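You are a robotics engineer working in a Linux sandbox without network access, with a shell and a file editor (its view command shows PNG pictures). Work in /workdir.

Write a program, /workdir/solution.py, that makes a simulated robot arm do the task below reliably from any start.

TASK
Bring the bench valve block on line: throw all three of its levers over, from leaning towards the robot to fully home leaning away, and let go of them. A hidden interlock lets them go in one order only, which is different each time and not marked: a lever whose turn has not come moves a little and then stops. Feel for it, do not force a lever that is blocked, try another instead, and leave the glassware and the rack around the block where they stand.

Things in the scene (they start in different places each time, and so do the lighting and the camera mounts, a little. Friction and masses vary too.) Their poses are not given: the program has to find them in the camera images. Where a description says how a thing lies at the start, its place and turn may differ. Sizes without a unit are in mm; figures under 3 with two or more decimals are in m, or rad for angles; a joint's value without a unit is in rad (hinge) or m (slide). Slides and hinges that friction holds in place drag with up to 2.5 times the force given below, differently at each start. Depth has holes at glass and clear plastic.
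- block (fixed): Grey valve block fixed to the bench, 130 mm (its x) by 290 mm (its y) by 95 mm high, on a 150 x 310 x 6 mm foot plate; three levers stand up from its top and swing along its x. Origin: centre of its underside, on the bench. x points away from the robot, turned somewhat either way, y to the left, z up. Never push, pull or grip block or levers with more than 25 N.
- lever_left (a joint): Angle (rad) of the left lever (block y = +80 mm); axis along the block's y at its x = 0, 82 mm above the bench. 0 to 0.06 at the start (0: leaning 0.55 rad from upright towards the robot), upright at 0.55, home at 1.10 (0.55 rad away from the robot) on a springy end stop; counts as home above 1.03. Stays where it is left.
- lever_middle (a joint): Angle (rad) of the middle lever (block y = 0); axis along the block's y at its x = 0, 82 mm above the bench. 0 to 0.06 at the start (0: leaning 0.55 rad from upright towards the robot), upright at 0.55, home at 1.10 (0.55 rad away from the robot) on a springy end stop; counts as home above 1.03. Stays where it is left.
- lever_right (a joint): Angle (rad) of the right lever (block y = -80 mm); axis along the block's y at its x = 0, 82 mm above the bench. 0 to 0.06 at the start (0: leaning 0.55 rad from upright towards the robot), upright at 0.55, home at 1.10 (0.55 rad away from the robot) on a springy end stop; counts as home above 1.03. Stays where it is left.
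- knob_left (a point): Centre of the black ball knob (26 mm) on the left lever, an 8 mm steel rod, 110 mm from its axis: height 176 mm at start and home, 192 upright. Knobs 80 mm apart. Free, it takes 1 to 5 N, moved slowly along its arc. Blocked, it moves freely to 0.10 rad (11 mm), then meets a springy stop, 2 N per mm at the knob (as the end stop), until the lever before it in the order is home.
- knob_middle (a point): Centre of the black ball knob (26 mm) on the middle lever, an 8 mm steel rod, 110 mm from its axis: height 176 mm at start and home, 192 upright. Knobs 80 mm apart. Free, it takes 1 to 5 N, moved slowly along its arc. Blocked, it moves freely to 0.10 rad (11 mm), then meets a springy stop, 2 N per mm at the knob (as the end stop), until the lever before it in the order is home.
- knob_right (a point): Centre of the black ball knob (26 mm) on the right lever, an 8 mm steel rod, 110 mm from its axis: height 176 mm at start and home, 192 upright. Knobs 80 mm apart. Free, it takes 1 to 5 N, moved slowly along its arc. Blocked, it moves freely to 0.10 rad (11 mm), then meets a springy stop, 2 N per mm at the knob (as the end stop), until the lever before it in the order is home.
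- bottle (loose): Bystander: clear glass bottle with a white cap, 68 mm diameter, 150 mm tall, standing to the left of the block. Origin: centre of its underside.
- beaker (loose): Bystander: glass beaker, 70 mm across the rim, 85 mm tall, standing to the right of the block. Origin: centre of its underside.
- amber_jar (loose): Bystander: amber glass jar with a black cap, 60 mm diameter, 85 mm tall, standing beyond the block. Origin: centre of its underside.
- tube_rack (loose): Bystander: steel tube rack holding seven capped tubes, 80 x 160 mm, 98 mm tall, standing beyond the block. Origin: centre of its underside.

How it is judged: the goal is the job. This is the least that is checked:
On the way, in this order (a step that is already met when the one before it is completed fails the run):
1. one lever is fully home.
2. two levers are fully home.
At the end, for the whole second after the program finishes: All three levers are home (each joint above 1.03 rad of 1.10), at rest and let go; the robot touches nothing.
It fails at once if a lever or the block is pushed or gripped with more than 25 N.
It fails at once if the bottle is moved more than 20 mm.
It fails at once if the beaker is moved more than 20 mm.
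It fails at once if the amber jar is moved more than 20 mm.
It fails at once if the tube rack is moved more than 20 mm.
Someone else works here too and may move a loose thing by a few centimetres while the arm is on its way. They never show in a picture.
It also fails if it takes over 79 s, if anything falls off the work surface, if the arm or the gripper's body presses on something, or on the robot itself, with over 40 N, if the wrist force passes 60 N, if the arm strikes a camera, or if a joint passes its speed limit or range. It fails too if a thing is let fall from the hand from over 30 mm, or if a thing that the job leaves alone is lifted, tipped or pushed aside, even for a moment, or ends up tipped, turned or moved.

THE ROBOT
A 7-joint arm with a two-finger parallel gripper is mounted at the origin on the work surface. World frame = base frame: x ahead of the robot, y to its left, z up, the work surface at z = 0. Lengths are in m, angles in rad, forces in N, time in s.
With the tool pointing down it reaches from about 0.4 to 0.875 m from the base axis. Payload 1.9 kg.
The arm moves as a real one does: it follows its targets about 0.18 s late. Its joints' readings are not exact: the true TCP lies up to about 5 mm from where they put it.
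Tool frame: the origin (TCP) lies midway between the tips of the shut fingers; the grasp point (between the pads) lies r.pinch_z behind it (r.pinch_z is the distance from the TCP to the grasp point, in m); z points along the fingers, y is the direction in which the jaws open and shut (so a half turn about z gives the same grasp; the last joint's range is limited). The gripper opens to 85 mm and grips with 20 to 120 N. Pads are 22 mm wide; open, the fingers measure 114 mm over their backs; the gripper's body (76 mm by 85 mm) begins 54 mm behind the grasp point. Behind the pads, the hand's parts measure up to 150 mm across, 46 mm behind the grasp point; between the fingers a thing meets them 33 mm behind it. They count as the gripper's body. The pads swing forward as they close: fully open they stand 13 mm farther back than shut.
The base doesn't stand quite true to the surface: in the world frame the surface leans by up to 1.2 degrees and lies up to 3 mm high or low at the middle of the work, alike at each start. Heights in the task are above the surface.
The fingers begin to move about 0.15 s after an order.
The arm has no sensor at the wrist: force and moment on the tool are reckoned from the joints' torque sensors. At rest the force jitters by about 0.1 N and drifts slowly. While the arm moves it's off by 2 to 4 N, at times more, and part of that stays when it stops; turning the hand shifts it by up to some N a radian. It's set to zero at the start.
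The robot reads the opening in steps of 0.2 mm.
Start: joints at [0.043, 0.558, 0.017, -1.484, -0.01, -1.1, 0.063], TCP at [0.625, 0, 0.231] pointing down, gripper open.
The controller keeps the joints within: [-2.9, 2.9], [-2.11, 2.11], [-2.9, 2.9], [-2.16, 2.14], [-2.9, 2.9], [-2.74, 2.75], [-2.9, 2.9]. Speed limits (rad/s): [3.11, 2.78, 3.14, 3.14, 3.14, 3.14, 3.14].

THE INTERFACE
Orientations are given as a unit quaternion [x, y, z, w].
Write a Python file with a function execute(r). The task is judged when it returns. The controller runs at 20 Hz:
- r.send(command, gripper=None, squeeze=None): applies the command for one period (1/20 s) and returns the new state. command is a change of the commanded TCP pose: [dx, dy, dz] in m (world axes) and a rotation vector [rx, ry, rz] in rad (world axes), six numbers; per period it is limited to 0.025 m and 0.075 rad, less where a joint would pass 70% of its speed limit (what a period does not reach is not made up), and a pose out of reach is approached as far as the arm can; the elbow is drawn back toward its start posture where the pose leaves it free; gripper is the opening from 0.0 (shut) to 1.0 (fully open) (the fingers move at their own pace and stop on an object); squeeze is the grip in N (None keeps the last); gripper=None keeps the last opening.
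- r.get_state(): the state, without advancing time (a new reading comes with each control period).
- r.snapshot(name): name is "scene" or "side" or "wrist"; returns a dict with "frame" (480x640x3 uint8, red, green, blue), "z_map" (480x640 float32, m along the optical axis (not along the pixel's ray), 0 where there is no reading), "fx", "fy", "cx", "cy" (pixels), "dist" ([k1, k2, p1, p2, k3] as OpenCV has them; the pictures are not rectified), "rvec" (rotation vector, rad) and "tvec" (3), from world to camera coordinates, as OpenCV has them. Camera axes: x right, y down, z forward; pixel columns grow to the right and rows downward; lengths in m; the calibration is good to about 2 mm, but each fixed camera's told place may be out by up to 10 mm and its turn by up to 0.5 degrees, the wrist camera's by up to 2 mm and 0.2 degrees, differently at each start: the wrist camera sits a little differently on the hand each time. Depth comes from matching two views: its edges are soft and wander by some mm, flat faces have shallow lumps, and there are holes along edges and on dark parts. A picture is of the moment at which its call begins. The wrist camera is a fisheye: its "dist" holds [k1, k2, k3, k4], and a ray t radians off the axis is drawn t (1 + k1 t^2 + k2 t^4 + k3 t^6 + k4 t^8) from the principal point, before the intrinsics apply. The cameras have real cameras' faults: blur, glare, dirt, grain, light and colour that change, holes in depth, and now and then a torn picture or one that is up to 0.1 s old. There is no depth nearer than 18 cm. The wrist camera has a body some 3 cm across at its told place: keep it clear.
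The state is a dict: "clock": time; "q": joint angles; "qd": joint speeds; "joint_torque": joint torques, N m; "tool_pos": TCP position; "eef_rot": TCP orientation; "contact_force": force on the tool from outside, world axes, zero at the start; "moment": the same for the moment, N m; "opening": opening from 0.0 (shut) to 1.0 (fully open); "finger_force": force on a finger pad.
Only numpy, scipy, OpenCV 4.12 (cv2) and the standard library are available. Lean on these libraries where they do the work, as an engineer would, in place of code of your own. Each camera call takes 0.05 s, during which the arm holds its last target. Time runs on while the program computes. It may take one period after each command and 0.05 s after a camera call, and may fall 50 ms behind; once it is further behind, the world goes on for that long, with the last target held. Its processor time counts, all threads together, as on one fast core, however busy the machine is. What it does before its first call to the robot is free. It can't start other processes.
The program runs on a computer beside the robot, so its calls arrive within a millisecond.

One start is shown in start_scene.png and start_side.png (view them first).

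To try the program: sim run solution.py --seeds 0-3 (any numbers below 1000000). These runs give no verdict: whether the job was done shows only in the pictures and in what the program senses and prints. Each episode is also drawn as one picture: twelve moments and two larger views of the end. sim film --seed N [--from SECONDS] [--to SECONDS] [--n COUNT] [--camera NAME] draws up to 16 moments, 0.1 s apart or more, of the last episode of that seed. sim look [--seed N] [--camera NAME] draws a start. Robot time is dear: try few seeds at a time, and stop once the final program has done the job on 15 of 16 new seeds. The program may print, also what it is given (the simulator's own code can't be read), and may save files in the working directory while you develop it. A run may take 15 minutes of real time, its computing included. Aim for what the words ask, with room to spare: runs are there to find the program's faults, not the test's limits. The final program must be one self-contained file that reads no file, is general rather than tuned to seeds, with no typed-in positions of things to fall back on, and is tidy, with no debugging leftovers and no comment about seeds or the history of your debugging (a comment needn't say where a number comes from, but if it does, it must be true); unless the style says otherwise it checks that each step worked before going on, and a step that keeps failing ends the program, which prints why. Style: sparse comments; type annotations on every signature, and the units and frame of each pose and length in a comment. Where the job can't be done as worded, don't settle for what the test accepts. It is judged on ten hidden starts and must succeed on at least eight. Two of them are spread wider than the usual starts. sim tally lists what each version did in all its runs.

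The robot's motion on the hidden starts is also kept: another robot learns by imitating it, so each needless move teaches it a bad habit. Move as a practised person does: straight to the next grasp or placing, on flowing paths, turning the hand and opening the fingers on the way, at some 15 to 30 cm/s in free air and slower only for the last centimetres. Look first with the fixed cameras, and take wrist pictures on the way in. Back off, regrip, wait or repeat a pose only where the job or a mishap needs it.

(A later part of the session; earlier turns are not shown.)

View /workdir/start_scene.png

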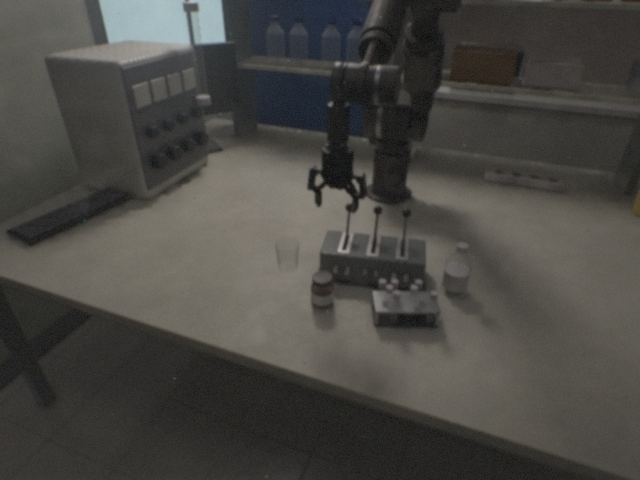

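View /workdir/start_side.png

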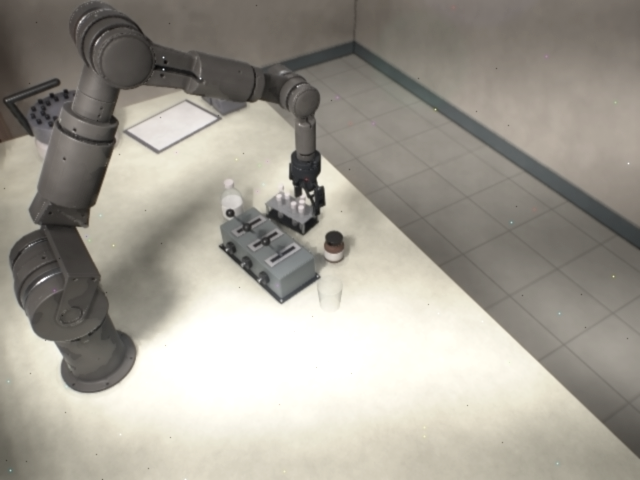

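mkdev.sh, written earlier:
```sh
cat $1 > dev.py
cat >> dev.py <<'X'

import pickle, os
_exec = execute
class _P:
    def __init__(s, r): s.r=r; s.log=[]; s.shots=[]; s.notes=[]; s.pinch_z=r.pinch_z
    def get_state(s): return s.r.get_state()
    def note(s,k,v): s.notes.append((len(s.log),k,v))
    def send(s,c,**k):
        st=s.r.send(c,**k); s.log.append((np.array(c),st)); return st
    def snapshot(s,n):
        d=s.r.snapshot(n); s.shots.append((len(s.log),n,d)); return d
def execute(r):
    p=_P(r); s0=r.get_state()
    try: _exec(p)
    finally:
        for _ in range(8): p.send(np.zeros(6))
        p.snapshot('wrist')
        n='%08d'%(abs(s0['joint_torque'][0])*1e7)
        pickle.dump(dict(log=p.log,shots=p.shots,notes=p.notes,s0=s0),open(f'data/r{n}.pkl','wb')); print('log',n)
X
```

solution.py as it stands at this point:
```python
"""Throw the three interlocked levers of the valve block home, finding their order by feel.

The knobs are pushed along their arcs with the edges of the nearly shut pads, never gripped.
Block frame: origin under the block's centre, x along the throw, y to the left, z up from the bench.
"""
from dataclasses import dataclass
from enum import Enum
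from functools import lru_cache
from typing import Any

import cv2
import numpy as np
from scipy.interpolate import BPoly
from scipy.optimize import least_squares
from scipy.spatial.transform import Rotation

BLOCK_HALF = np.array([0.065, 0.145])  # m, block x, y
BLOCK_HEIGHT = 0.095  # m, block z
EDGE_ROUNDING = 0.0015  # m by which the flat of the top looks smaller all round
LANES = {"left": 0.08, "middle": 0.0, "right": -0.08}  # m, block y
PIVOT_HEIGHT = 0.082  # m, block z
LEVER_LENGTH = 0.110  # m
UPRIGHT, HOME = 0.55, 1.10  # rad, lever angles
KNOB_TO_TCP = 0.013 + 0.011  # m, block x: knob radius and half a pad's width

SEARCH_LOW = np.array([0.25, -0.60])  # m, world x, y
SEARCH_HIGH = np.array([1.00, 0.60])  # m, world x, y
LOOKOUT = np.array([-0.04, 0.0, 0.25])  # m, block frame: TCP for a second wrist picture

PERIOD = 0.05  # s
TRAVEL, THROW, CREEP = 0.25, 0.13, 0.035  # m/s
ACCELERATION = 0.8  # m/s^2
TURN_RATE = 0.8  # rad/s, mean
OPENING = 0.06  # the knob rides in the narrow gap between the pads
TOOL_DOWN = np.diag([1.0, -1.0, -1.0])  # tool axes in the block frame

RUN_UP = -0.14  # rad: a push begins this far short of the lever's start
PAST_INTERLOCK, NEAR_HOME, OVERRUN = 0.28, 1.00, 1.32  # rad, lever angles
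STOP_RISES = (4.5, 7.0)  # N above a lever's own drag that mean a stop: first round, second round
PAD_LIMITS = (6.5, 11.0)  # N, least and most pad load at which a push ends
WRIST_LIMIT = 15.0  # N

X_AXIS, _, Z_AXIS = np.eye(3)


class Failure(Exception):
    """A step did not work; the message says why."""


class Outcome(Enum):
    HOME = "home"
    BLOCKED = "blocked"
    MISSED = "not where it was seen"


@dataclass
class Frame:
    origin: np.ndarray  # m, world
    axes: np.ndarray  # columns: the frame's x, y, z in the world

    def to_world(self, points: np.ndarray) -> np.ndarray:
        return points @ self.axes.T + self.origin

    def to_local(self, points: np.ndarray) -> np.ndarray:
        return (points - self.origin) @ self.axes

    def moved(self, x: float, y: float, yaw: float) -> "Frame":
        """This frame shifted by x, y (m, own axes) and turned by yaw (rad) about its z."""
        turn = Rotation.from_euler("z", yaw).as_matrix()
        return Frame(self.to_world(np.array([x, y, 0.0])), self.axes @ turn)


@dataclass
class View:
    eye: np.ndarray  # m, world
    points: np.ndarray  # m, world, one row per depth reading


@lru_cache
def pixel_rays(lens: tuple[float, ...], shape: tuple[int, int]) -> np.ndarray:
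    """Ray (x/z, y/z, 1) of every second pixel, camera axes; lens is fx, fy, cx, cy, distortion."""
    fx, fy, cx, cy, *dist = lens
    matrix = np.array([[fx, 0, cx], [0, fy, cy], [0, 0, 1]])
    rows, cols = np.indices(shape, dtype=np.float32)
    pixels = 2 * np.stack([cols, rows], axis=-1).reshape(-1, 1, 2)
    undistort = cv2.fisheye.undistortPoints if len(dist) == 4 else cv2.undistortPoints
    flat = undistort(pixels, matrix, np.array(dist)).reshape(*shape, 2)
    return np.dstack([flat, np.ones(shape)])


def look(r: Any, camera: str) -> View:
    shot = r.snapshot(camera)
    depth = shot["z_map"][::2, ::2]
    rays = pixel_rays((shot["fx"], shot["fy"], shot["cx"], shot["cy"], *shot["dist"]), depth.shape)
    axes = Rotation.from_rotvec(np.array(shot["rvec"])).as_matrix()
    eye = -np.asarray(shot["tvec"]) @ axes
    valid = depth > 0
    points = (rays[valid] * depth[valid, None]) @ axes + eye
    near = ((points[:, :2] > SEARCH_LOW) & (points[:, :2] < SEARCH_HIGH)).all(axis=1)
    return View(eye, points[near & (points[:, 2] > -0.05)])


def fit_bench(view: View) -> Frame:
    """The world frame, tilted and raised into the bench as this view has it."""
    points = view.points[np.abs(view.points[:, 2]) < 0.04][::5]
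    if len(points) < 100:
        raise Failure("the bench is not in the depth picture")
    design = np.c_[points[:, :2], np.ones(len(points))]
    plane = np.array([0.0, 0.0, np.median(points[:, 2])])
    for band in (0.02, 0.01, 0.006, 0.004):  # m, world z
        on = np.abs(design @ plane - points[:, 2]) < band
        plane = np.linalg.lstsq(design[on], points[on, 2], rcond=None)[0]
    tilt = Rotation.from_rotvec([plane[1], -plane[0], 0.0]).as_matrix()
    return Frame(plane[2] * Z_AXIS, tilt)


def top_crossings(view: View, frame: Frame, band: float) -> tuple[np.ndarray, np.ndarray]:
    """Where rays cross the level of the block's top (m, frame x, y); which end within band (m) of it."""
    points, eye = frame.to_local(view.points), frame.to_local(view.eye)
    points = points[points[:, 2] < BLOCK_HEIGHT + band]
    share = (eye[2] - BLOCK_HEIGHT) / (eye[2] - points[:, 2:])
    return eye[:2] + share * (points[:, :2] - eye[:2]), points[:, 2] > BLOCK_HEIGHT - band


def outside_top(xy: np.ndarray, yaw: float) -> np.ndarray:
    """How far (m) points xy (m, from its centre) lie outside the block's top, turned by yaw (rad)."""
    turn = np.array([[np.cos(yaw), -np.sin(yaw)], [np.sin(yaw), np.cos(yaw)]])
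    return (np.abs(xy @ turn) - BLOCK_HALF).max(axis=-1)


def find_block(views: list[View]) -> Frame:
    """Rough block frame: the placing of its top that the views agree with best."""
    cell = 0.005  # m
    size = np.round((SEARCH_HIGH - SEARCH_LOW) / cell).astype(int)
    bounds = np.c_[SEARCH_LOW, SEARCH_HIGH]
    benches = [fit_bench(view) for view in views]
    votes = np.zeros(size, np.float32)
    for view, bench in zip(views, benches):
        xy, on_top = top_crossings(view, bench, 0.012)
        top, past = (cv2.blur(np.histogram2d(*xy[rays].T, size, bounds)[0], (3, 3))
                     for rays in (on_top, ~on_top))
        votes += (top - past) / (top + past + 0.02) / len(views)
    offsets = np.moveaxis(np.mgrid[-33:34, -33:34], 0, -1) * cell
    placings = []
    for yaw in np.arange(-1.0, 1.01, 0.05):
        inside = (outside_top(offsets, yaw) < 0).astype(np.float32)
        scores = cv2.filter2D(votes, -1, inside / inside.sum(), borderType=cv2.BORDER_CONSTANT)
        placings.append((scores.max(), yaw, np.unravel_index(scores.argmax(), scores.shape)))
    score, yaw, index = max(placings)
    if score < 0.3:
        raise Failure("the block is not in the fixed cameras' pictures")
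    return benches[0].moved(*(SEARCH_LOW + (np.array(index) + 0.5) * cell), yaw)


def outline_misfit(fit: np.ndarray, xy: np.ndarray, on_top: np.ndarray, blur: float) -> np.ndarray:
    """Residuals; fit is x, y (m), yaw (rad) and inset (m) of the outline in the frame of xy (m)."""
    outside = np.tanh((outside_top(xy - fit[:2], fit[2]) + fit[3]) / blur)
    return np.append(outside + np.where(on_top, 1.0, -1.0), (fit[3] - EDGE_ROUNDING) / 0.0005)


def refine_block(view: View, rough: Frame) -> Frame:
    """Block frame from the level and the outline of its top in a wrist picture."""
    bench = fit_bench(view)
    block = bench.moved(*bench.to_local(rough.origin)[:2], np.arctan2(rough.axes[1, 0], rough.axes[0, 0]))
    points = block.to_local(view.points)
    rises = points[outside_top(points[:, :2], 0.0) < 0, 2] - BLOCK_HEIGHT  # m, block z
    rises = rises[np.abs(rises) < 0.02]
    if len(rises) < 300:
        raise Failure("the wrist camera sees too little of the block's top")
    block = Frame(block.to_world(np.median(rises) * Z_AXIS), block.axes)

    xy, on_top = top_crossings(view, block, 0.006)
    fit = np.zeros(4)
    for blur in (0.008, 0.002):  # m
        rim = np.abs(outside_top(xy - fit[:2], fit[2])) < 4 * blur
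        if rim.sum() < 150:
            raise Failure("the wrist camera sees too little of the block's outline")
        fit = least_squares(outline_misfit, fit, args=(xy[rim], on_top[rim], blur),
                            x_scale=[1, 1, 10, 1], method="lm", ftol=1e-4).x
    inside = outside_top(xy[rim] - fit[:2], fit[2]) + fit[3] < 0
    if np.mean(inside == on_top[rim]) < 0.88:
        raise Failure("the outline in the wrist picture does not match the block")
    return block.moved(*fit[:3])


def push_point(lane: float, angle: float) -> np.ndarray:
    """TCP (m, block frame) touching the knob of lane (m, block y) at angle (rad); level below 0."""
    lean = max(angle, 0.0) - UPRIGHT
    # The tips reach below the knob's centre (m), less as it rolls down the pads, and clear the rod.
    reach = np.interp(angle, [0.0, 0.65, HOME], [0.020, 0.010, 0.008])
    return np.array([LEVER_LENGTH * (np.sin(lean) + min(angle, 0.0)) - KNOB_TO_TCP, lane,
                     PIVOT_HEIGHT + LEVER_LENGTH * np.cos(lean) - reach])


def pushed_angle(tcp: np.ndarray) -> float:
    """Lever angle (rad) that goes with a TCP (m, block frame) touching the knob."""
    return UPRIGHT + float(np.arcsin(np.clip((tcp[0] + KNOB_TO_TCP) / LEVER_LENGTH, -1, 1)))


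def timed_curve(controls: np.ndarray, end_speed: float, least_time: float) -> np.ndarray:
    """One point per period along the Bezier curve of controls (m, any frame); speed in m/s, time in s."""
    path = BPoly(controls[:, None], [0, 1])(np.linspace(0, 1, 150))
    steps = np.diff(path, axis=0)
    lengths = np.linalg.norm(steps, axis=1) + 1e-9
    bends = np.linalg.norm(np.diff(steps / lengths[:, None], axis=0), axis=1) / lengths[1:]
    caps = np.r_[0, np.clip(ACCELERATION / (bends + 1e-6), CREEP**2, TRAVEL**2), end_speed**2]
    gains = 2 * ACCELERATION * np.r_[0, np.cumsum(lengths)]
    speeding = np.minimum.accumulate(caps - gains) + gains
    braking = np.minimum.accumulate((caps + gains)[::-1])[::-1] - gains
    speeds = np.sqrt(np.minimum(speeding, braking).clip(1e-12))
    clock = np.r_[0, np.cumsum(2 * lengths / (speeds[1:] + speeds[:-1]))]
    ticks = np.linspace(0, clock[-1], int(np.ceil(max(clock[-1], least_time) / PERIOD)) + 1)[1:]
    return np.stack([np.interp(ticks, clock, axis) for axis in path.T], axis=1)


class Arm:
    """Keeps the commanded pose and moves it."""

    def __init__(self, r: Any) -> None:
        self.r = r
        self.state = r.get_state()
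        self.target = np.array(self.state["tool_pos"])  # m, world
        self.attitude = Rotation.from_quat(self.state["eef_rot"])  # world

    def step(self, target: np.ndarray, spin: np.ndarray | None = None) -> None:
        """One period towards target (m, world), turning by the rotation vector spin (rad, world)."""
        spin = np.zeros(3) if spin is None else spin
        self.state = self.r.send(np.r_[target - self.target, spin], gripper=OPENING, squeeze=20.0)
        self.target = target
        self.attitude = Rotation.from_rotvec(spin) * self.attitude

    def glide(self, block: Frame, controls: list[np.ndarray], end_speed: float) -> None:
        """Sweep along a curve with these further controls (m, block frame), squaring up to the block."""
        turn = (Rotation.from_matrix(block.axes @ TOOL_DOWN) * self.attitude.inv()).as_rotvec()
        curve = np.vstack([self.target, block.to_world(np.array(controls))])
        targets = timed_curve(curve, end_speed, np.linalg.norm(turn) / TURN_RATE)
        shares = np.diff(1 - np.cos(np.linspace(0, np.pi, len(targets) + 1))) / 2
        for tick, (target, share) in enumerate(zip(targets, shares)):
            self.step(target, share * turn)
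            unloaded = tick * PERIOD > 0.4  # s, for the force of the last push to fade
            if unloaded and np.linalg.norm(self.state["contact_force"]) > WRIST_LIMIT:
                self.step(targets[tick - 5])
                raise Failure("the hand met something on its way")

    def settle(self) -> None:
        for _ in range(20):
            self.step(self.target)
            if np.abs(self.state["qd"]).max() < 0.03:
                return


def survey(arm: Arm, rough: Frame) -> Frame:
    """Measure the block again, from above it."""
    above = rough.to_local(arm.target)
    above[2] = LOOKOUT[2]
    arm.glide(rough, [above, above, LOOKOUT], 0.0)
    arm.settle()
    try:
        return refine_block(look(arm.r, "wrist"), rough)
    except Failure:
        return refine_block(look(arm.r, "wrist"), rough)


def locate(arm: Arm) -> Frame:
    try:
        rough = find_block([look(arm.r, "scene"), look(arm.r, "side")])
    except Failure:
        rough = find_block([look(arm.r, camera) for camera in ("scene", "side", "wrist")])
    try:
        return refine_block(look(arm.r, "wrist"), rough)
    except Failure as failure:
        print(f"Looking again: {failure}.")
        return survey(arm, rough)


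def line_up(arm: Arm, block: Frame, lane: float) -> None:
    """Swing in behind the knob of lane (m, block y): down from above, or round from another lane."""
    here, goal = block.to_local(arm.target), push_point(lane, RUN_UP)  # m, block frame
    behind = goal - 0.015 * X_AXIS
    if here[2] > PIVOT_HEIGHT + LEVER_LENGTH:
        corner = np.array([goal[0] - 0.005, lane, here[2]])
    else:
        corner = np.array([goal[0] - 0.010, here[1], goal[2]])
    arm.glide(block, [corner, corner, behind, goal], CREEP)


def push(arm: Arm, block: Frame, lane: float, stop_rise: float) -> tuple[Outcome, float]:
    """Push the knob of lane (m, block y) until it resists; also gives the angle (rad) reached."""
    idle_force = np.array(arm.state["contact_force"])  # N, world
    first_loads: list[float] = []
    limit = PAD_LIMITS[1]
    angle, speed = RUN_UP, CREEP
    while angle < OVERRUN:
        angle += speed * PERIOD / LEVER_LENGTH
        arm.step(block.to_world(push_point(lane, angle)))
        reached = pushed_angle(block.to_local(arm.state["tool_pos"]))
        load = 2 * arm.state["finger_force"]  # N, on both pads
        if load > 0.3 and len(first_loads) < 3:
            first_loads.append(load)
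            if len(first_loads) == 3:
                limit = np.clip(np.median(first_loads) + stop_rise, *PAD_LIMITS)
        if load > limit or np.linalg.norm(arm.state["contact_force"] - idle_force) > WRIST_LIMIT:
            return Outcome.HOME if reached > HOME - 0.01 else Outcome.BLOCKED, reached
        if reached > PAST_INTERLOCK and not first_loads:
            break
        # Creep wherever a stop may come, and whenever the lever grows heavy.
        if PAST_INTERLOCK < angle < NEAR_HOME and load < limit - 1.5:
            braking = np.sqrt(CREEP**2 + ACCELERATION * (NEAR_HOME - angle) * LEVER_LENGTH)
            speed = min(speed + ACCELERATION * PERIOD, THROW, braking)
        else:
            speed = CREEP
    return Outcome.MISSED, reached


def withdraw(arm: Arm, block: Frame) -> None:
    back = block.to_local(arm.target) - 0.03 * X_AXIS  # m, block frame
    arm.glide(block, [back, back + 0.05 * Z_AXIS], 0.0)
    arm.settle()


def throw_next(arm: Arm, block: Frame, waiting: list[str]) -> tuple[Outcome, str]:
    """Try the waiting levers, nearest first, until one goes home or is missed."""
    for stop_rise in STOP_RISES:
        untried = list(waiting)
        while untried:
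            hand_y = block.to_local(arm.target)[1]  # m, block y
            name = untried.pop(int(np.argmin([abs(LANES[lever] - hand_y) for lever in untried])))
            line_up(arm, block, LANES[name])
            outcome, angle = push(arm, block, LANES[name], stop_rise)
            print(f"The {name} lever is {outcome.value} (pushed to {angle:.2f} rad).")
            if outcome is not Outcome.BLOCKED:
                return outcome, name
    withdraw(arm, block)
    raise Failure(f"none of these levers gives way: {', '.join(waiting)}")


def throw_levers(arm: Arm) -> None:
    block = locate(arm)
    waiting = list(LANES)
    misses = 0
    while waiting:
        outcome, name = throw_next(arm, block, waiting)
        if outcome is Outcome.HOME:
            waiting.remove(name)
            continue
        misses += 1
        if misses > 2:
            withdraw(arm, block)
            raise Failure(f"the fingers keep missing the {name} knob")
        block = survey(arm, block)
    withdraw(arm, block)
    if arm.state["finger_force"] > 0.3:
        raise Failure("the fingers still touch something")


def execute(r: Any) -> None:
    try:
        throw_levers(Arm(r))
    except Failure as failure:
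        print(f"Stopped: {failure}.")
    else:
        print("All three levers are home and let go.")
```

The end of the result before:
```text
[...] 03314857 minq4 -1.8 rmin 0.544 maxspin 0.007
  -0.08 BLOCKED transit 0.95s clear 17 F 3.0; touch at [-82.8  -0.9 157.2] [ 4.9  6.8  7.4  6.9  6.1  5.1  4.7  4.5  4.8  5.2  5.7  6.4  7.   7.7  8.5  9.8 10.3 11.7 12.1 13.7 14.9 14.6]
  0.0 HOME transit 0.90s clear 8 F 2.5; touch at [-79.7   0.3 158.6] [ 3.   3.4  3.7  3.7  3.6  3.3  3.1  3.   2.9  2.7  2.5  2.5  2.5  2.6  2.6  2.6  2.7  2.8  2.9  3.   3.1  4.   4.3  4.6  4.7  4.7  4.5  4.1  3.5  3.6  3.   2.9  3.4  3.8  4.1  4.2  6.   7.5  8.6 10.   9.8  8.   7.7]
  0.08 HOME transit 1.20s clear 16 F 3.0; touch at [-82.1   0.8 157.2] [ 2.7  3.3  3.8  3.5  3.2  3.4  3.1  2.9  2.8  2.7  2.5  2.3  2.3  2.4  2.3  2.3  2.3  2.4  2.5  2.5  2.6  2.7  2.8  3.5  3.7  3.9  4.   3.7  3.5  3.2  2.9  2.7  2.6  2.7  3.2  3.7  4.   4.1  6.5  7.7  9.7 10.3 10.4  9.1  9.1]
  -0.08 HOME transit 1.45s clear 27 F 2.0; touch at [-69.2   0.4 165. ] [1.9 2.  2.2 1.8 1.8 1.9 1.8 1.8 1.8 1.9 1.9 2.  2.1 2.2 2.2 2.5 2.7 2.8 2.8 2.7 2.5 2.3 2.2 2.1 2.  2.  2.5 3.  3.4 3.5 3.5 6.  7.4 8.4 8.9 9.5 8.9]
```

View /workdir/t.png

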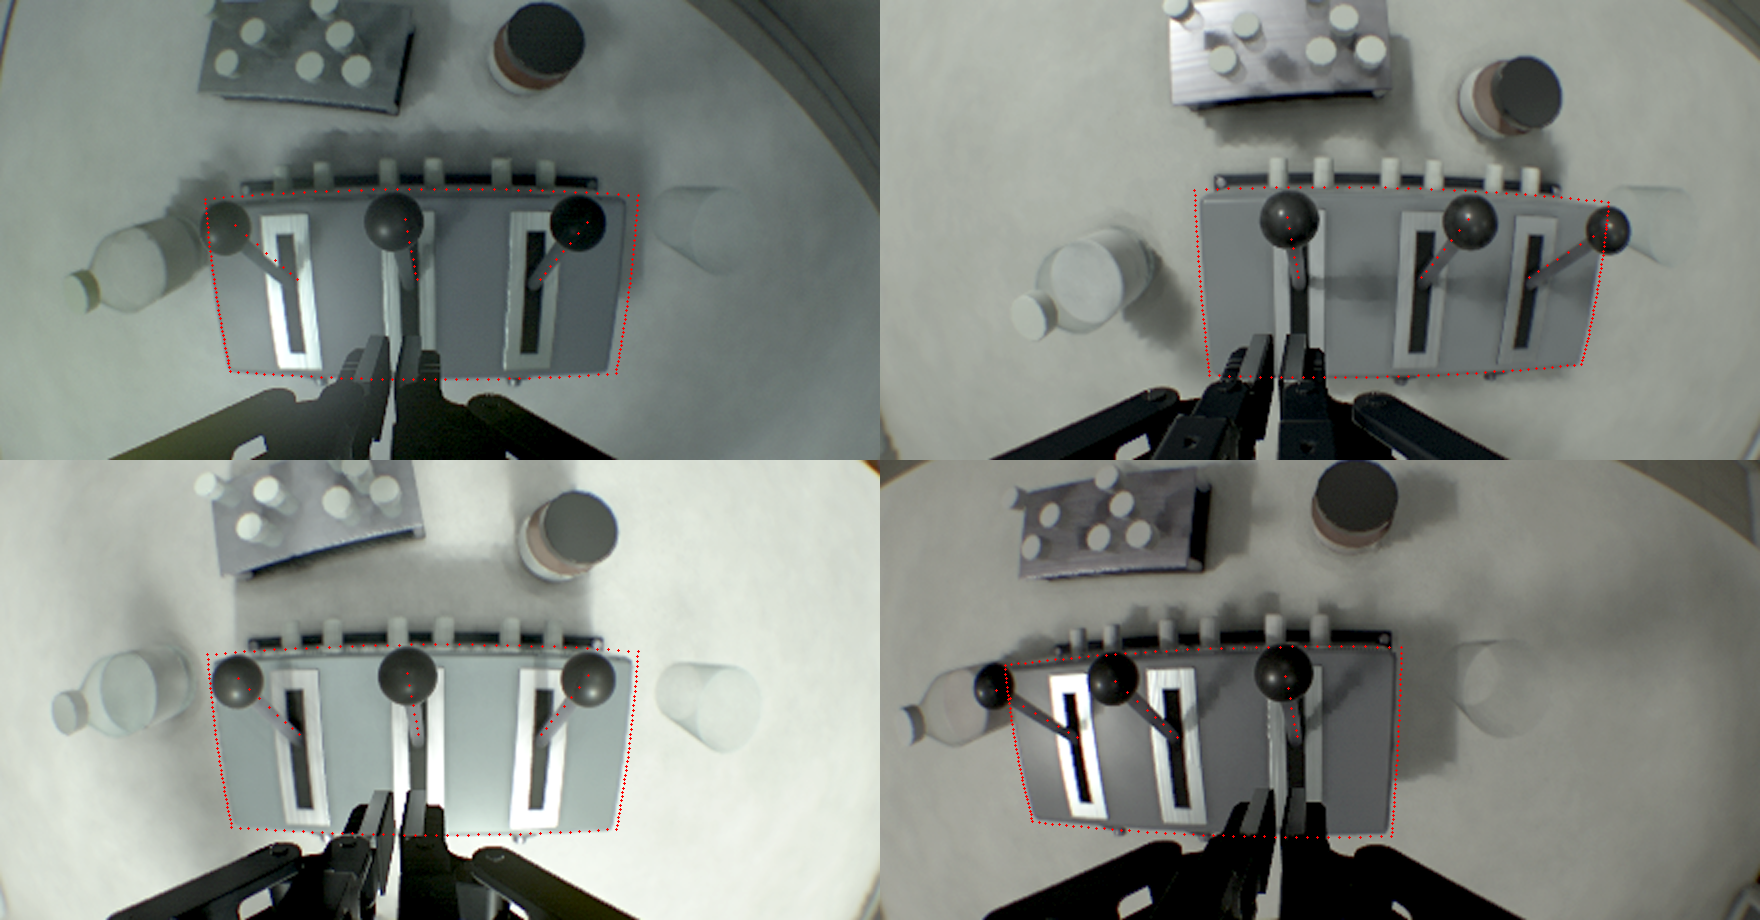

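```bash
cd /workdir; cat > tv3.py <<'E'
import pickle,glob,time
from solution import *
np.set_printoptions(precision=1,suppress=True)
class R:
    def __init__(s,d):s.d=d
    def snapshot(s,n):return s.d
for f in sorted(glob.glob('data/r*.pkl')):
    d=pickle.load(open(f,'rb'))
    b=Frame(*[n[2] for n in d['notes'] if n[1]=='block'][0])
    print(f,b.origin*1e3)
    for i,n,s in d['shots']:
        if n!='wrist':continue
        t=time.process_time()
        v=look(R(s),n)
        try:c=refine_block(v,b)
        except Failure as e: print(e);continue
        print('   ',i,'eye',b.to_local(v.eye)*1e3,'shift',b.to_local(c.origin)*1e3,'rot',Rotation.from_matrix(b.axes.T@c.axes).as_rotvec()*1e3,'bench',c.to_local(fit_bench(v).to_world(c.origin*[1,1,0]))[2].round(4),round(time.process_time()-t,3))
E
OMP_NUM_THREADS=1 python3 tv3.py
```

```text
data/r03272612.pkl [542.1  29.   -1. ]
    0 eye [158.9 -42.3 373. ] shift [ 0. -0.  0.] rot [-0.  0. -0.] bench 0.0026 0.027
    32 eye [-25.5 -13.9 300.6] shift [-5.3 -2.   1.1] rot [ 0.   0.1 -1. ] bench 0.0025 0.027
    449 eye [ 84.3  66.3 392.6] shift [-2.8  0.2  0.1] rot [ 1.6  0.7 -0.8] bench 0.0026 0.021
    457 eye [ 84.1  66.4 394.5] shift [-2.6  0.4  0.1] rot [ 1.7  0.8 -0.3] bench 0.0025 0.02
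data/r03273594.pkl [548.1 -31.3   0.6]
    0 eye [131.9  78.1 371.7] shift [-0.  -0.  -0.1] rot [-0.   0.  -0.3] bench 0.0028 0.021
    30 eye [-26.3  67.5 300.9] shift [-5.1 -0.5  0.1] rot [ 1.3 -0.8 -3.8] bench 0.0027 0.027
    446 eye [ 84.1 -93.5 392.5] shift [ 0.9 -1.2  1.3] rot [-0.8 -2.6  3.8] bench 0.0027 0.019
    454 eye [ 84.  -93.6 394.5] shift [ 0.9 -1.2  1.3] rot [-0.8 -2.7  0.9] bench 0.0027 0.018
data/r03280911.pkl [607.7 194.2  -0. ]
    0 eye [  -6.1 -227.6  373. ] shift [ 0.  0. -0.] rot [-0.  0. -0.] bench 0.0024 0.018
    385 eye [ 83.  -14.8 355.2] shift [-1.1  4.8 -0.8] rot [2.5 1.1 2.3] bench 0.0024 0.02
data/r03292149.pkl [538.6  34.7  -1.4]
    0 eye [159.4 -55.4 373.7] shift [-0.1  0.  -0.3] rot [-0.   0.   0.2] bench 0.0028 0.018
    327 eye [ 80.4 -13.8 357.4] shift [-1.7  0.5 -0. ] rot [ 0.3  0.2 -1.9] bench 0.0027 0.022
data/r03314857.pkl [642.8  55.9  -0.1]
    0 eye [ 51.9 -74.6 373.5] shift [-0.  0. -0.] rot [-0. -0. -0.] bench 0.0027 0.021
    301 eye [ 81.6 -94.6 356.2] shift [ 0.6  0.5 -0. ] rot [-0.3 -0.1 -1.8] bench 0.0026 0.02
data/r03327885.pkl [587.4   9.7   1.1]
    0 eye [109.4 -35.8 371.8] shift [-0. -0. -0.] rot [-0. -0. -0.] bench 0.0027 0.02
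    343 eye [ 81.9  66.2 356.4] shift [-1.6 -0.3 -0.4] rot [ 1.1  0.5 -3.7] bench 0.0027 0.021
```

```bash
cd /workdir; python3 - <<'E'
s=open('solution.py').read()
def rep(a,b):
    global s
    assert s.count(a)==1,a
    s=s.replace(a,b)
rep("from dataclasses import","from collections.abc import Iterator\nfrom dataclasses import")
rep("""LOOKOUT = np.array([-0.04, 0.0, 0.25])  # m, block frame: TCP for a second wrist picture
""","""PICTURE_HEIGHT = 0.205  # m, block z of the TCP: much lower, the top is too near for depth
LOOKOUT = np.array([-0.04, 0.0, 0.25])  # m, block frame: TCP for a fresh look after a mishap
""")
rep("RUN_UP = -0.14 ","RUN_UP = -0.16 ")
rep("0.28, 1.00, 1.32","0.28, 0.97, 1.32")
rep("(6.5, 11.0)","(6.5, 10.0)")
a=s.index("def push_point");b=s.index("def pushed_angle")
s=s[:a]+'''def push_point(lane: float, angle: float) -> np.ndarray:
    """TCP (m, block frame) touching the knob of lane (m, block y) at angle (rad); below 0, the run-up."""
    # The tips reach this far (m) below the knob's centre. Rising faster than the knob keeps the
    # pads' friction from jamming it, and at home leaves the tips clear of the rod.
    reach = np.interp(angle, [-0.08, 0.2, 0.65, HOME], [0.022, 0.015, 0.009, 0.008])
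    return np.array([LEVER_LENGTH * np.sin(angle - UPRIGHT) - KNOB_TO_TCP, lane,
                     PIVOT_HEIGHT + LEVER_LENGTH * np.cos(max(angle, -0.08) - UPRIGHT) - reach])


'''+s[b:]
rep('''    def glide(self, block: Frame, controls: list[np.ndarray], end_speed: float) -> None:
        """Sweep along a curve with these further controls (m, block frame), squaring up to the block."""
''','''    def sweep(self, block: Frame, controls: list[np.ndarray], end_speed: float) -> Iterator[np.ndarray]:
        """Follow a curve from here through controls, squaring up to the block, to end_speed (m/s).

        Yields the TCP each period; it and the controls are in m, block frame.
        """
''')
rep('''                raise Failure("the hand met something on its way")
''','''                raise Failure("the hand met something on its way")
            yield block.to_local(self.state["tool_pos"])

    def glide(self, block: Frame, controls: list[np.ndarray], end_speed: float) -> None:
        for _ in self.sweep(block, controls, end_speed):
            pass
''')
a=s.index("def line_up");b=s.index("def push(")
s=s[:a]+'''def corrected(block: Frame, view: View) -> Frame:
    """The block frame as a picture taken while descending has it, if that picture is sound."""
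    try:
        closer = refine_block(view, block)
    except Failure:
        return block
    shift = np.abs(block.to_local(closer.origin))  # m, block frame
    # A stale picture shows the top at the wrong height.
    return closer if (shift < [0.015, 0.015, 0.004]).all() else block


def line_up(arm: Arm, block: Frame, lane: float) -> Frame:
    """Swing in behind the knob of lane (m, block y); gives the best block frame now known."""
    here, goal = block.to_local(arm.target), push_point(lane, RUN_UP)  # m, block frame
    behind = goal - 0.015 * X_AXIS
    if here[2] < PIVOT_HEIGHT + LEVER_LENGTH:
        corner = np.array([goal[0] - 0.012, here[1], goal[2]])
        arm.glide(block, [corner, corner, behind, goal], CREEP)
        return block
    corner = np.array([goal[0] - 0.005, lane, here[2]])
    view = None
    for tcp in arm.sweep(block, [corner, corner, behind, goal], CREEP):
        if view is None and tcp[2] < PICTURE_HEIGHT:
            view = look(arm.r, "wrist")
    return block if view is None else corrected(block, view)


'''+s[b:]
rep("reached > HOME - 0.01","reached > HOME - 0.04")
a=s.index("def throw_next");b=s.index("def execute")
s=s[:a]+'''def throw_levers(arm: Arm) -> None:
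    """Try the nearest lever that has refused least since the last one went home, until none is left."""
    block = locate(arm)
    refusals = dict.fromkeys(LANES, 0)
    misses = 0
    while refusals:
        hand_y = block.to_local(arm.target)[1]  # m, block y
        count, _, name = min((n, abs(LANES[lever] - hand_y), lever) for lever, n in refusals.items())
        if count == len(STOP_RISES):
            withdraw(arm, block)
            raise Failure(f"none of these levers gives way: {', '.join(refusals)}")
        block = line_up(arm, block, LANES[name])
        outcome, angle = push(arm, block, LANES[name], STOP_RISES[count])
        print(f"The {name} lever is {outcome.value} (fingers at {angle:.2f} rad).")
        if outcome is Outcome.HOME:
            refusals = {lever: 0 for lever in refusals if lever != name}
        elif outcome is Outcome.BLOCKED:
            refusals[name] += 1
        elif misses < 2:
            misses += 1
            block = survey(arm, block)
        else:
            withdraw(arm, block)
            raise Failure(f"the fingers keep missing the {name} knob")
    withdraw(arm, block)
    if arm.state["finger_force"] > 0.3:
        raise Failure("the fingers still touch something")


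'''+s[b:]
open('solution.py','w').write(s)
s=open('an.py').read()
s=s.replace("=='block'][0]","=='block'][-1]")
open('an.py','w').write(s)
E
mkdir -p old; mv data/r*.pkl old/
sh mkdev.sh solution.py; sim run dev.py --seeds 1,4,6,7 | tee out.txt; python3 an.py $(awk '$1=="log"{print $2}' out.txt); python3 tv3.py
```

View /workdir/t.png

```text
seed 1: ran (21.86 s, 0.06 s of it while the program computed)
  peaks (forces smoothed over 0.04 s; joint_speed as a share of its limit): {'wrist_N': 16.36, 'joint_speed': 0.23}
  printed:
    block [ 0.608  0.194 -0.   ] 0.45
    block [0.604 0.195 0.   ] 0.45
    The right lever is blocked (fingers at 0.22 rad).
    The middle lever is blocked (fingers at 0.20 rad).
    The left lever is home (fingers at 1.15 rad).
    The middle lever is blocked (fingers at 0.21 rad).
    The right lever is home (fingers at 1.18 rad).
    The middle lever is home (fingers at 1.16 rad).
    All three levers are home and let go.
    log 03280911
seed 4: ran (19.66 s, 0.06 s of it while the program computed)
  peaks (forces smoothed over 0.04 s; joint_speed as a share of its limit): {'wrist_N': 16.86, 'joint_speed': 0.21}
  printed:
    block [ 0.539  0.035 -0.001] 0.04
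    block [ 0.535  0.034 -0.001] 0.04
    The middle lever is blocked (fingers at 0.19 rad).
    The left lever is home (fingers at 1.15 rad).
    The middle lever is blocked (fingers at 0.20 rad).
    The right lever is home (fingers at 1.15 rad).
    The middle lever is home (fingers at 1.17 rad).
    All three levers are home and let go.
    log 03292149
seed 6: ran (20.51 s, 0.06 s of it while the program computed)
  peaks (forces smoothed over 0.04 s; joint_speed as a share of its limit): {'wrist_N': 18.52, 'joint_speed': 0.2}
  printed:
    block [ 0.541 -0.096  0.001] 0.15
    block [ 0.537 -0.099  0.002] 0.15
    The left lever is blocked (fingers at 0.20 rad).
    The middle lever is home (fingers at 1.17 rad).
    The left lever is blocked (fingers at 0.22 rad).
    The right lever is home (fingers at 1.19 rad).
    The left lever is home (fingers at 1.16 rad).
    All three levers are home and let go.
    log 03338319
seed 7: ran (15.16 s, 0.06 s of it while the program computed)
  peaks (forces smoothed over 0.04 s; joint_speed as a share of its limit): {'wrist_N': 11.7, 'joint_speed': 0.19}
  printed:
    block [ 0.526  0.185 -0.   ] -0.0
    block [0.521 0.187 0.   ] -0.0
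    The right lever is home (fingers at 1.15 rad).
    The middle lever is home (fingers at 1.15 rad).
    The left lever is home (fingers at 1.14 rad).
    All three levers are home and let go.
    log 03385303
seed 1 drawn, picture: /workdir/pics/film_18_1.png
seed 4 drawn, picture: /workdir/pics/film_18_4.png
seed 6 drawn, picture: /workdir/pics/film_18_6.png
seed 7 drawn, picture: /workdir/pics/film_18_7.png
4 run
03280911 minq4 -1.84 rmin 0.529 maxspin 0.033
  -0.08 BLOCKED transit 1.05s clear 16 F 3.2; touch at [-75.7  -0.6 161.3] [ 1.2  1.2  1.2  1.2  1.3  1.7  2.4  3.2  4.   4.9  5.8  6.7  7.4  8.9 10.3  7.4]
  0.0 BLOCKED transit 0.90s clear 9 F 3.4; touch at [-79.   -0.4 158.8] [ 1.3  1.5  1.5  1.5  1.5  1.5  1.6  1.9  3.   4.1  5.2  6.3  7.2  8.   9.7 11.3 11.5]
  0.08 HOME transit 0.90s clear 10 F 2.6; touch at [-80.5   0.2 157.6] [0.4 1.4 1.4 1.4 1.4 1.4 1.6 1.6 1.5 1.6 1.5 1.5 1.5 1.5 1.6 1.5 1.5 1.6 1.6 1.7 1.8 1.9 2.  3.2 3.2 3.2 3.  2.8 2.6 2.4 2.3 2.  2.1 2.5 2.6 2.6 2.5 2.3 2.1 1.8 3.7 5.3 6.7 7.5 7.8 6.7 6.7]
  0.0 BLOCKED transit 1.20s clear 26 F 3.5; touch at [-66.8  -0.2 168. ] [ 2.6  3.7  4.8  6.1  7.3  8.2  9.  10.9 12.3 12. ]
  -0.08 HOME transit 0.90s clear 8 F 3.5; touch at [-66.3   0.3 168. ] [1.3 1.4 1.4 1.4 1.4 1.4 1.4 1.4 1.4 1.5 1.5 1.7 2.  2.1 3.  3.  2.9 1.9 1.8 1.7 1.6 1.6 1.5 1.5 1.7 2.  1.9 1.7 1.6 1.4 1.4 1.3 3.4 5.1 6.5 7.5 8.6 9.2 7.4 7.5]
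  0.0 HOME transit 1.20s clear 24 F 4.3; touch at [-66.6   0.2 168.1] [0.5 2.2 2.4 2.  2.1 2.2 2.2 2.2 2.  1.9 1.8 2.  2.3 2.4 2.7 2.5 2.4 2.3 2.1 2.  1.9 1.8 1.8 1.9 2.3 2.4 2.4 2.3 2.1 1.9 1.8 1.7 5.  6.3 7.7 9.1 9.5 9.1 8.5]
03292149 minq4 -2.07 rmin 0.436 maxspin 0.003
  0.0 BLOCKED transit 1.35s clear 11 F 3.0; touch at [-79.6  -0.  158.5] [1.9 2.  2.  2.1 2.2 2.2 2.5 3.3 4.2 5.3 6.3 7.1 8.  8.7 9.9 8.8]
  0.08 HOME transit 0.90s clear 10 F 2.8; touch at [-76.1   1.  161. ] [1.8 1.9 2.  2.2 2.1 2.1 2.1 2.1 2.1 2.1 2.1 2.1 2.2 2.1 2.2 2.3 2.4 2.4 2.6 2.8 4.2 4.4 4.2 4.1 3.9 3.6 3.4 3.2 2.9 2.9 3.2 3.4 3.4 3.2 3.  2.7 2.3 4.2 6.1 6.9 8.1 8.1 6.9 6.4]
  0.0 BLOCKED transit 1.20s clear 24 F 3.1; touch at [-66.6  -1.  168.7] [ 3.2  4.2  5.6  6.9  8.   9.6 10.3 12.1 13.3 13. ]
  -0.08 HOME transit 0.90s clear 8 F 2.7; touch at [-77.5   0.4 159.5] [1.2 2.2 2.3 2.2 2.2 2.4 2.4 2.4 2.4 2.4 2.4 2.6 3.  3.4 3.4 3.2 3.  3.  3.1 3.3 3.4 4.7 4.8 4.6 3.4 3.1 3.  2.9 2.8 2.8 2.8 3.2 3.4 3.4 3.3 3.1 2.8 2.6 2.5 5.3 7.1 7.9 7.8 6.3 6.4]
  0.0 HOME transit 1.20s clear 24 F 2.8; touch at [-65.3   0.  169.9] [ 2.2  2.5  3.1  4.1  4.7  5.3  5.3  4.7  4.1  3.8  3.9  3.7  3.6  3.6  3.4  3.3  3.1  2.9  2.8  2.6  2.6  2.5  2.6  3.   3.2  3.3  3.2  3.   2.7  2.4  2.3  5.2  6.7  7.6 10.  10.2  9.   8.5]
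03338319 minq4 -2.08 rmin 0.432 maxspin 0.008
  0.08 BLOCKED transit 1.40s clear 11 F 2.3; touch at [-79.3   0.  158.6] [ 1.3  1.5  1.5  1.5  1.5  1.5  1.6  2.3  3.1  3.9  5.   6.   6.8  7.3  8.7 10.1  9.1]
  0.0 HOME transit 0.90s clear 9 F 3.7; touch at [-74.9  -0.7 161.8] [1.7 1.8 1.8 1.8 2.  2.  2.1 2.1 2.1 2.4 2.9 3.3 3.6 3.4 3.3 3.4 3.6 3.7 3.5 4.7 4.5 4.2 4.  3.8 3.5 3.3 3.1 3.  2.9 3.3 3.4 3.5 3.2 3.  2.7 2.5 2.4 4.6 6.5 7.6 9.3 7.6 7.1 7.3]
  0.08 BLOCKED transit 1.20s clear 23 F 2.8; touch at [-66.6  -0.1 168.3] [ 0.9  3.   4.3  5.5  6.4  7.5  8.4 10.1 10.5 11.8 11.4]
  -0.08 HOME transit 1.20s clear 4 F 3.3; touch at [-76.7  -0.7 160.4] [1.4 1.3 1.3 1.3 1.4 1.6 1.6 1.5 1.5 1.5 1.5 1.5 1.5 1.8 2.1 2.5 2.9 2.8 2.6 2.4 3.9 4.  4.  1.9 2.1 2.  1.8 1.8 1.7 1.7 2.  2.2 2.2 2.  1.7 1.4 1.4 1.4 1.3 4.1 5.6 6.4 7.8 8.1 9.3 8.4 8.5]
  0.08 HOME transit 1.45s clear 20 F 3.3; touch at [-65.3  -0.  169. ] [1.6 1.7 1.8 2.1 2.5 2.7 2.7 2.6 2.4 2.4 2.9 3.2 3.  3.1 2.9 2.7 2.5 2.3 2.2 2.1 2.  2.  2.1 2.4 2.5 2.6 2.5 2.3 2.1 2.  1.9 3.9 5.9 7.  7.7 9.1 7.8 7. ]
03385303 minq4 -2.07 rmin 0.439 maxspin 0.001
  -0.08 HOME transit 1.50s clear 11 F 2.0; touch at [-79.7   1.4 158.6] [1.6 2.3 2.3 2.3 2.3 2.4 2.6 2.7 2.6 2.6 2.6 2.6 2.5 2.6 2.6 2.6 2.6 2.9 3.4 4.  3.8 3.8 3.9 3.8 3.5 3.3 3.2 3.  2.9 2.8 2.7 2.7 3.  3.1 3.1 3.1 3.  2.8 2.7 4.1 5.6 7.  7.8 8.7 6.1 5.6]
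  0.0 HOME transit 1.20s clear 17 F 2.1; touch at [-76.    0.4 161. ] [1.1 2.1 2.2 2.2 2.3 2.3 2.3 2.3 2.3 2.3 2.4 2.4 2.5 2.4 2.6 2.6 2.6 2.7 2.9 3.1 3.4 3.4 3.2 3.1 3.  2.9 2.8 2.7 2.7 2.8 3.2 3.4 3.4 3.3 3.1 2.8 2.4 3.6 6.5 8.  8.4 9.3 7.5 7.2]
  0.08 HOME transit 1.20s clear 17 F 2.0; touch at [-78.    0.5 159.6] [1.7 1.6 1.6 1.6 1.8 1.8 1.8 1.8 1.9 1.9 1.9 2.  2.1 2.2 2.  1.9 2.  2.  2.1 2.2 2.4 2.6 2.6 2.5 2.5 2.4 2.3 2.2 2.1 2.1 2.2 2.5 2.7 2.8 2.7 2.5 2.3 2.  4.8 6.6 7.5 7.5 7.8 6.7]
data/r03280911.pkl [607.7 194.2  -0. ]
    0 eye [  -6.1 -227.6  373. ] shift [ 0.  0. -0.] rot [-0.  0. -0.] bench 0.0024 0.024
    18 eye [ -31.4 -107.2  342.5] shift [-2.4  2.5  0.1] rot [0.9 0.7 2.5] bench 0.0023 0.022
    405 eye [ 83.1 -12.5 353.7] shift [-1.1  4.9 -0.8] rot [2.6 1.1 1.5] bench 0.0023 0.02
data/r03292149.pkl [538.6  34.7  -1.4]
    0 eye [159.4 -55.4 373.7] shift [-0.1  0.  -0.3] rot [-0.   0.   0.2] bench 0.0028 0.018
    23 eye [-18.8 -16.1 347.3] shift [-4.  -0.3  0.5] rot [0.4 0.2 0.4] bench 0.0026 0.024
    361 eye [ 81.4 -14.2 354.1] shift [-1.7  0.4 -0. ] rot [ 0.3  0.2 -3. ] bench 0.0027 0.021
data/r03338319.pkl [540.7 -95.9   1.1]
    0 eye [169.6  58.  371.3] shift [-0. -0. -0.] rot [ 0. -0.  0.] bench 0.0028 0.018
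    24 eye [-19.4  63.2 345.1] shift [-4.2 -2.1  1.3] rot [-1.  -0.1 -1.1] bench 0.0026 0.026
    378 eye [ 81.2  64.5 355. ] shift [-1.5 -1.   0.7] rot [-0.8  0.  -5.5] bench 0.0027 0.023
data/r03385303.pkl [526.1 185.5  -0.3]
    0 eye [ 173.8 -199.7  372.3] shift [-0.   0.2 -0.2] rot [0.  0.  0.8] bench 0.0028 0.015
    26 eye [-19.7 -97.7 345.3] shift [-4.6  1.6  0.5] rot [ 1.7  0.8 -1.1] bench 0.0025 0.023
    271 eye [ 78.3  67.  356.3] shift [-4.3  4.  -0.7] rot [ 3.3  2.2 -2.3] bench 0.0026 0.021
```

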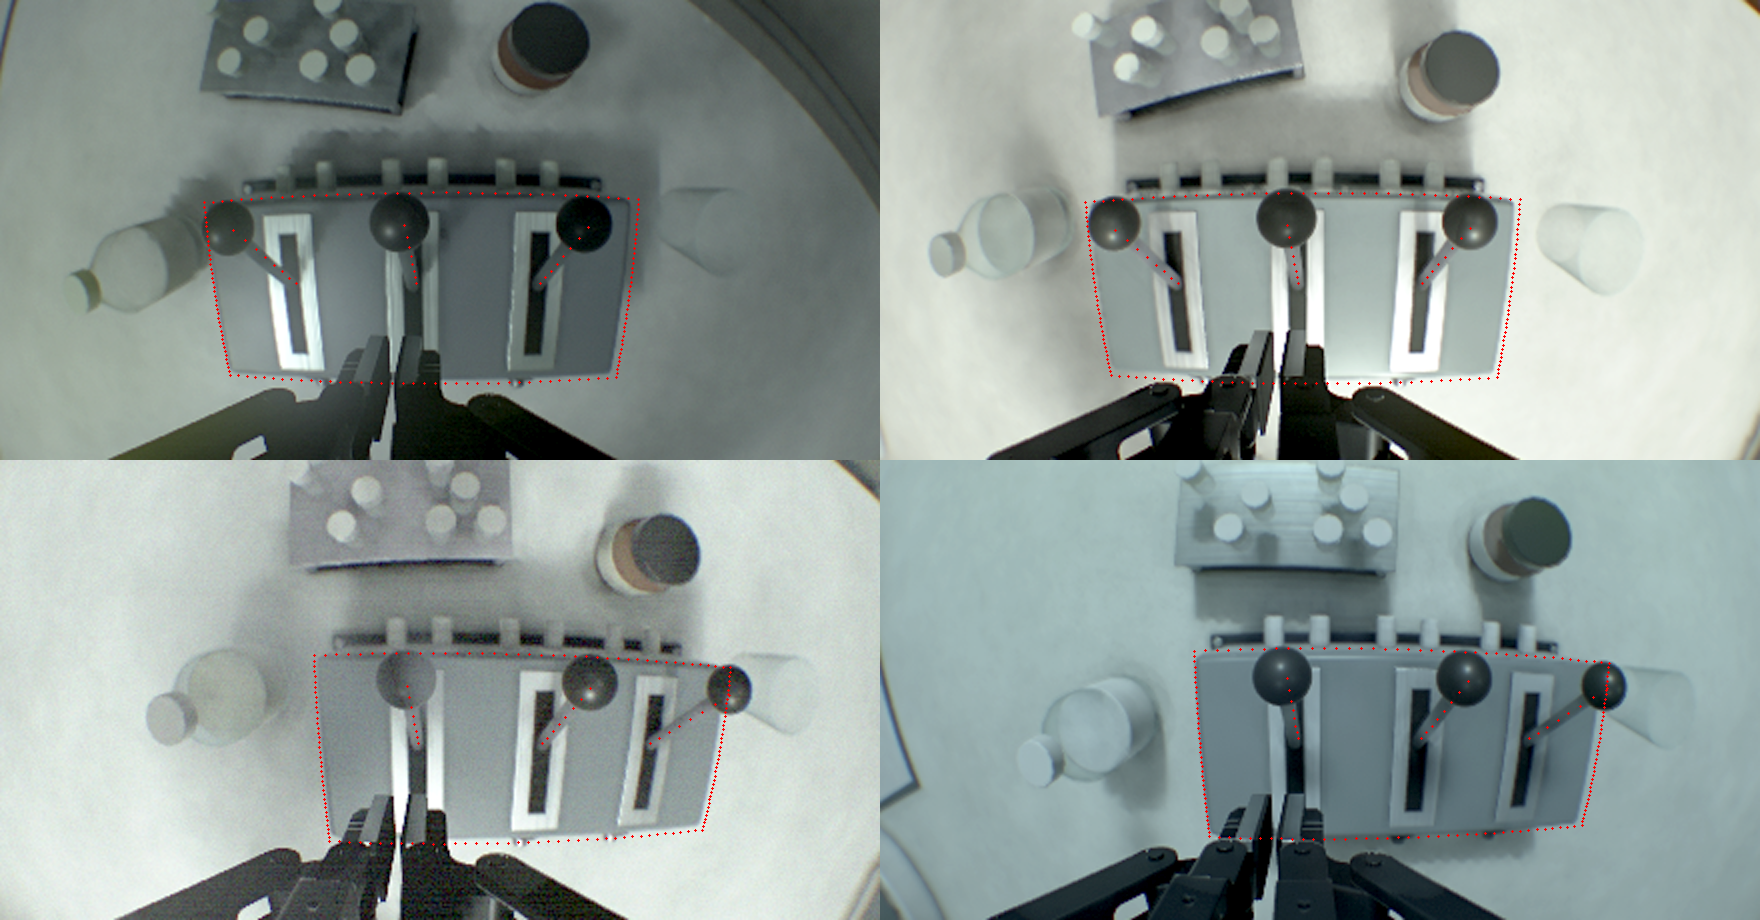

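```bash
cd /workdir; cat > tv4.py <<'E'
import pickle,glob,time,solution as S
from solution import *
np.set_printoptions(precision=1,suppress=True,linewidth=200)
class R:
    def __init__(s,d):s.d=d
    def snapshot(s,n):return s.d
D=[pickle.load(open(f,'rb')) for f in sorted(glob.glob('data/r*.pkl'))]
fits=[];ls=S.least_squares
def l2(*a,**k):
    r=ls(*a,**k);fits.append(r.x);return r
S.least_squares=l2
for drop in (0,.003,.006):
  def tc(view,frame,band):
    points, eye = frame.to_local(view.points), frame.to_local(view.eye)
    points = points[points[:, 2] < BLOCK_HEIGHT + band]
    share = (eye[2] - BLOCK_HEIGHT+drop) / (eye[2] - points[:, 2:])
    return eye[:2] + share * (points[:, :2] - eye[:2]), points[:, 2] > BLOCK_HEIGHT - band
  S.top_crossings=tc;S.EDGE_ROUNDING=.0015 if drop==0 else 0;print('drop',drop)
  for d in D:
    b=Frame(*[n[2] for n in d['notes'] if n[1]=='block'][-1])
    print(*[np.r_[b.to_local(refine_block(look(R(s),n),b).origin)[:2],fits[-1][3]]*1e3 for i,n,s in d['shots'] if n=='wrist'])
d=D[2];o,A=[n[2] for n in d['notes'] if n[1]=='block'][-1];N=[x for x in d['notes'] if x[1]!='block']
print(np.array([(s['tool_pos']-o)@A for c,s in d['log'][N[5][0]+8:N[6][0]+14]]).T*1e3)
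E
python3 tv4.py
```

```text
drop 0
[ 2.4 -2.5  2.1] [0.  0.  2.4] [1.3 2.3 2.2]
[4.  0.3 1.7] [-0.   0.   2.6] [2.3 0.7 2.6]
[4.3 2.1 2. ] [ 0.  -0.   2.6] [2.7 1.1 2.3]
[ 4.6 -1.5  1.7] [-0.   0.   2.4] [0.4 2.3 2.1]
drop 0.003
[ 2.4 -0.5  1.2] [0.3 0.9 1.4] [0.3 2.4 1.2]
[2.1 0.6 0.8] [0.1 0.1 1.6] [1.3 0.5 1.6]
[2.2 1.6 1. ] [ 0.2 -0.2  1.7] [1.6 0.7 1.3]
[2.4 0.4 0.6] [0.1 0.8 1.4] [-0.7  2.   1.1]
drop 0.006
[2.5 1.3 0.4] [0.7 1.7 0.5] [-0.7  2.5  0.2]
[ 0.4  1.  -0. ] [0.2 0.2 0.6] [0.3 0.6 0.6]
[0.3 1.2 0.1] [ 0.3 -0.7  0.7] [0.6 0.3 0.4]
[ 0.4  2.2 -0.3] [0.2 1.4 0.5] [-1.6  1.6  0.2]
[[ -70.3  -76.3  -82.4  -87.8  -91.7  -94.1  -97.4 -101.7 -104.1 -104.3 -104.5 -104.6 -104.7 -104.5 -104.2 -103.2 -101.7  -99.6  -97.6  -95.5  -93.8  -92.1  -90.6  -89.1  -87.7  -86.3  -84.9  -83.5
   -82.1  -80.7]
 [  78.9   76.6   72.2   66.    57.8   47.9   37.3   26.5   15.     2.4  -10.2  -22.9  -35.4  -47.3  -57.7  -65.9  -72.   -76.   -78.2  -78.8  -79.2  -79.4  -79.4  -79.5  -79.6  -79.7  -79.8  -80.
   -80.1  -80.1]
 [ 163.8  161.2  158.8  156.9  155.6  155.4  154.8  153.2  151.9  151.3  151.   150.9  150.8  150.8  150.7  150.5  150.3  150.2  150.   149.9  149.9  150.   150.2  150.6  151.3  152.4  153.5  154.6
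   155.7  156.9]]
```

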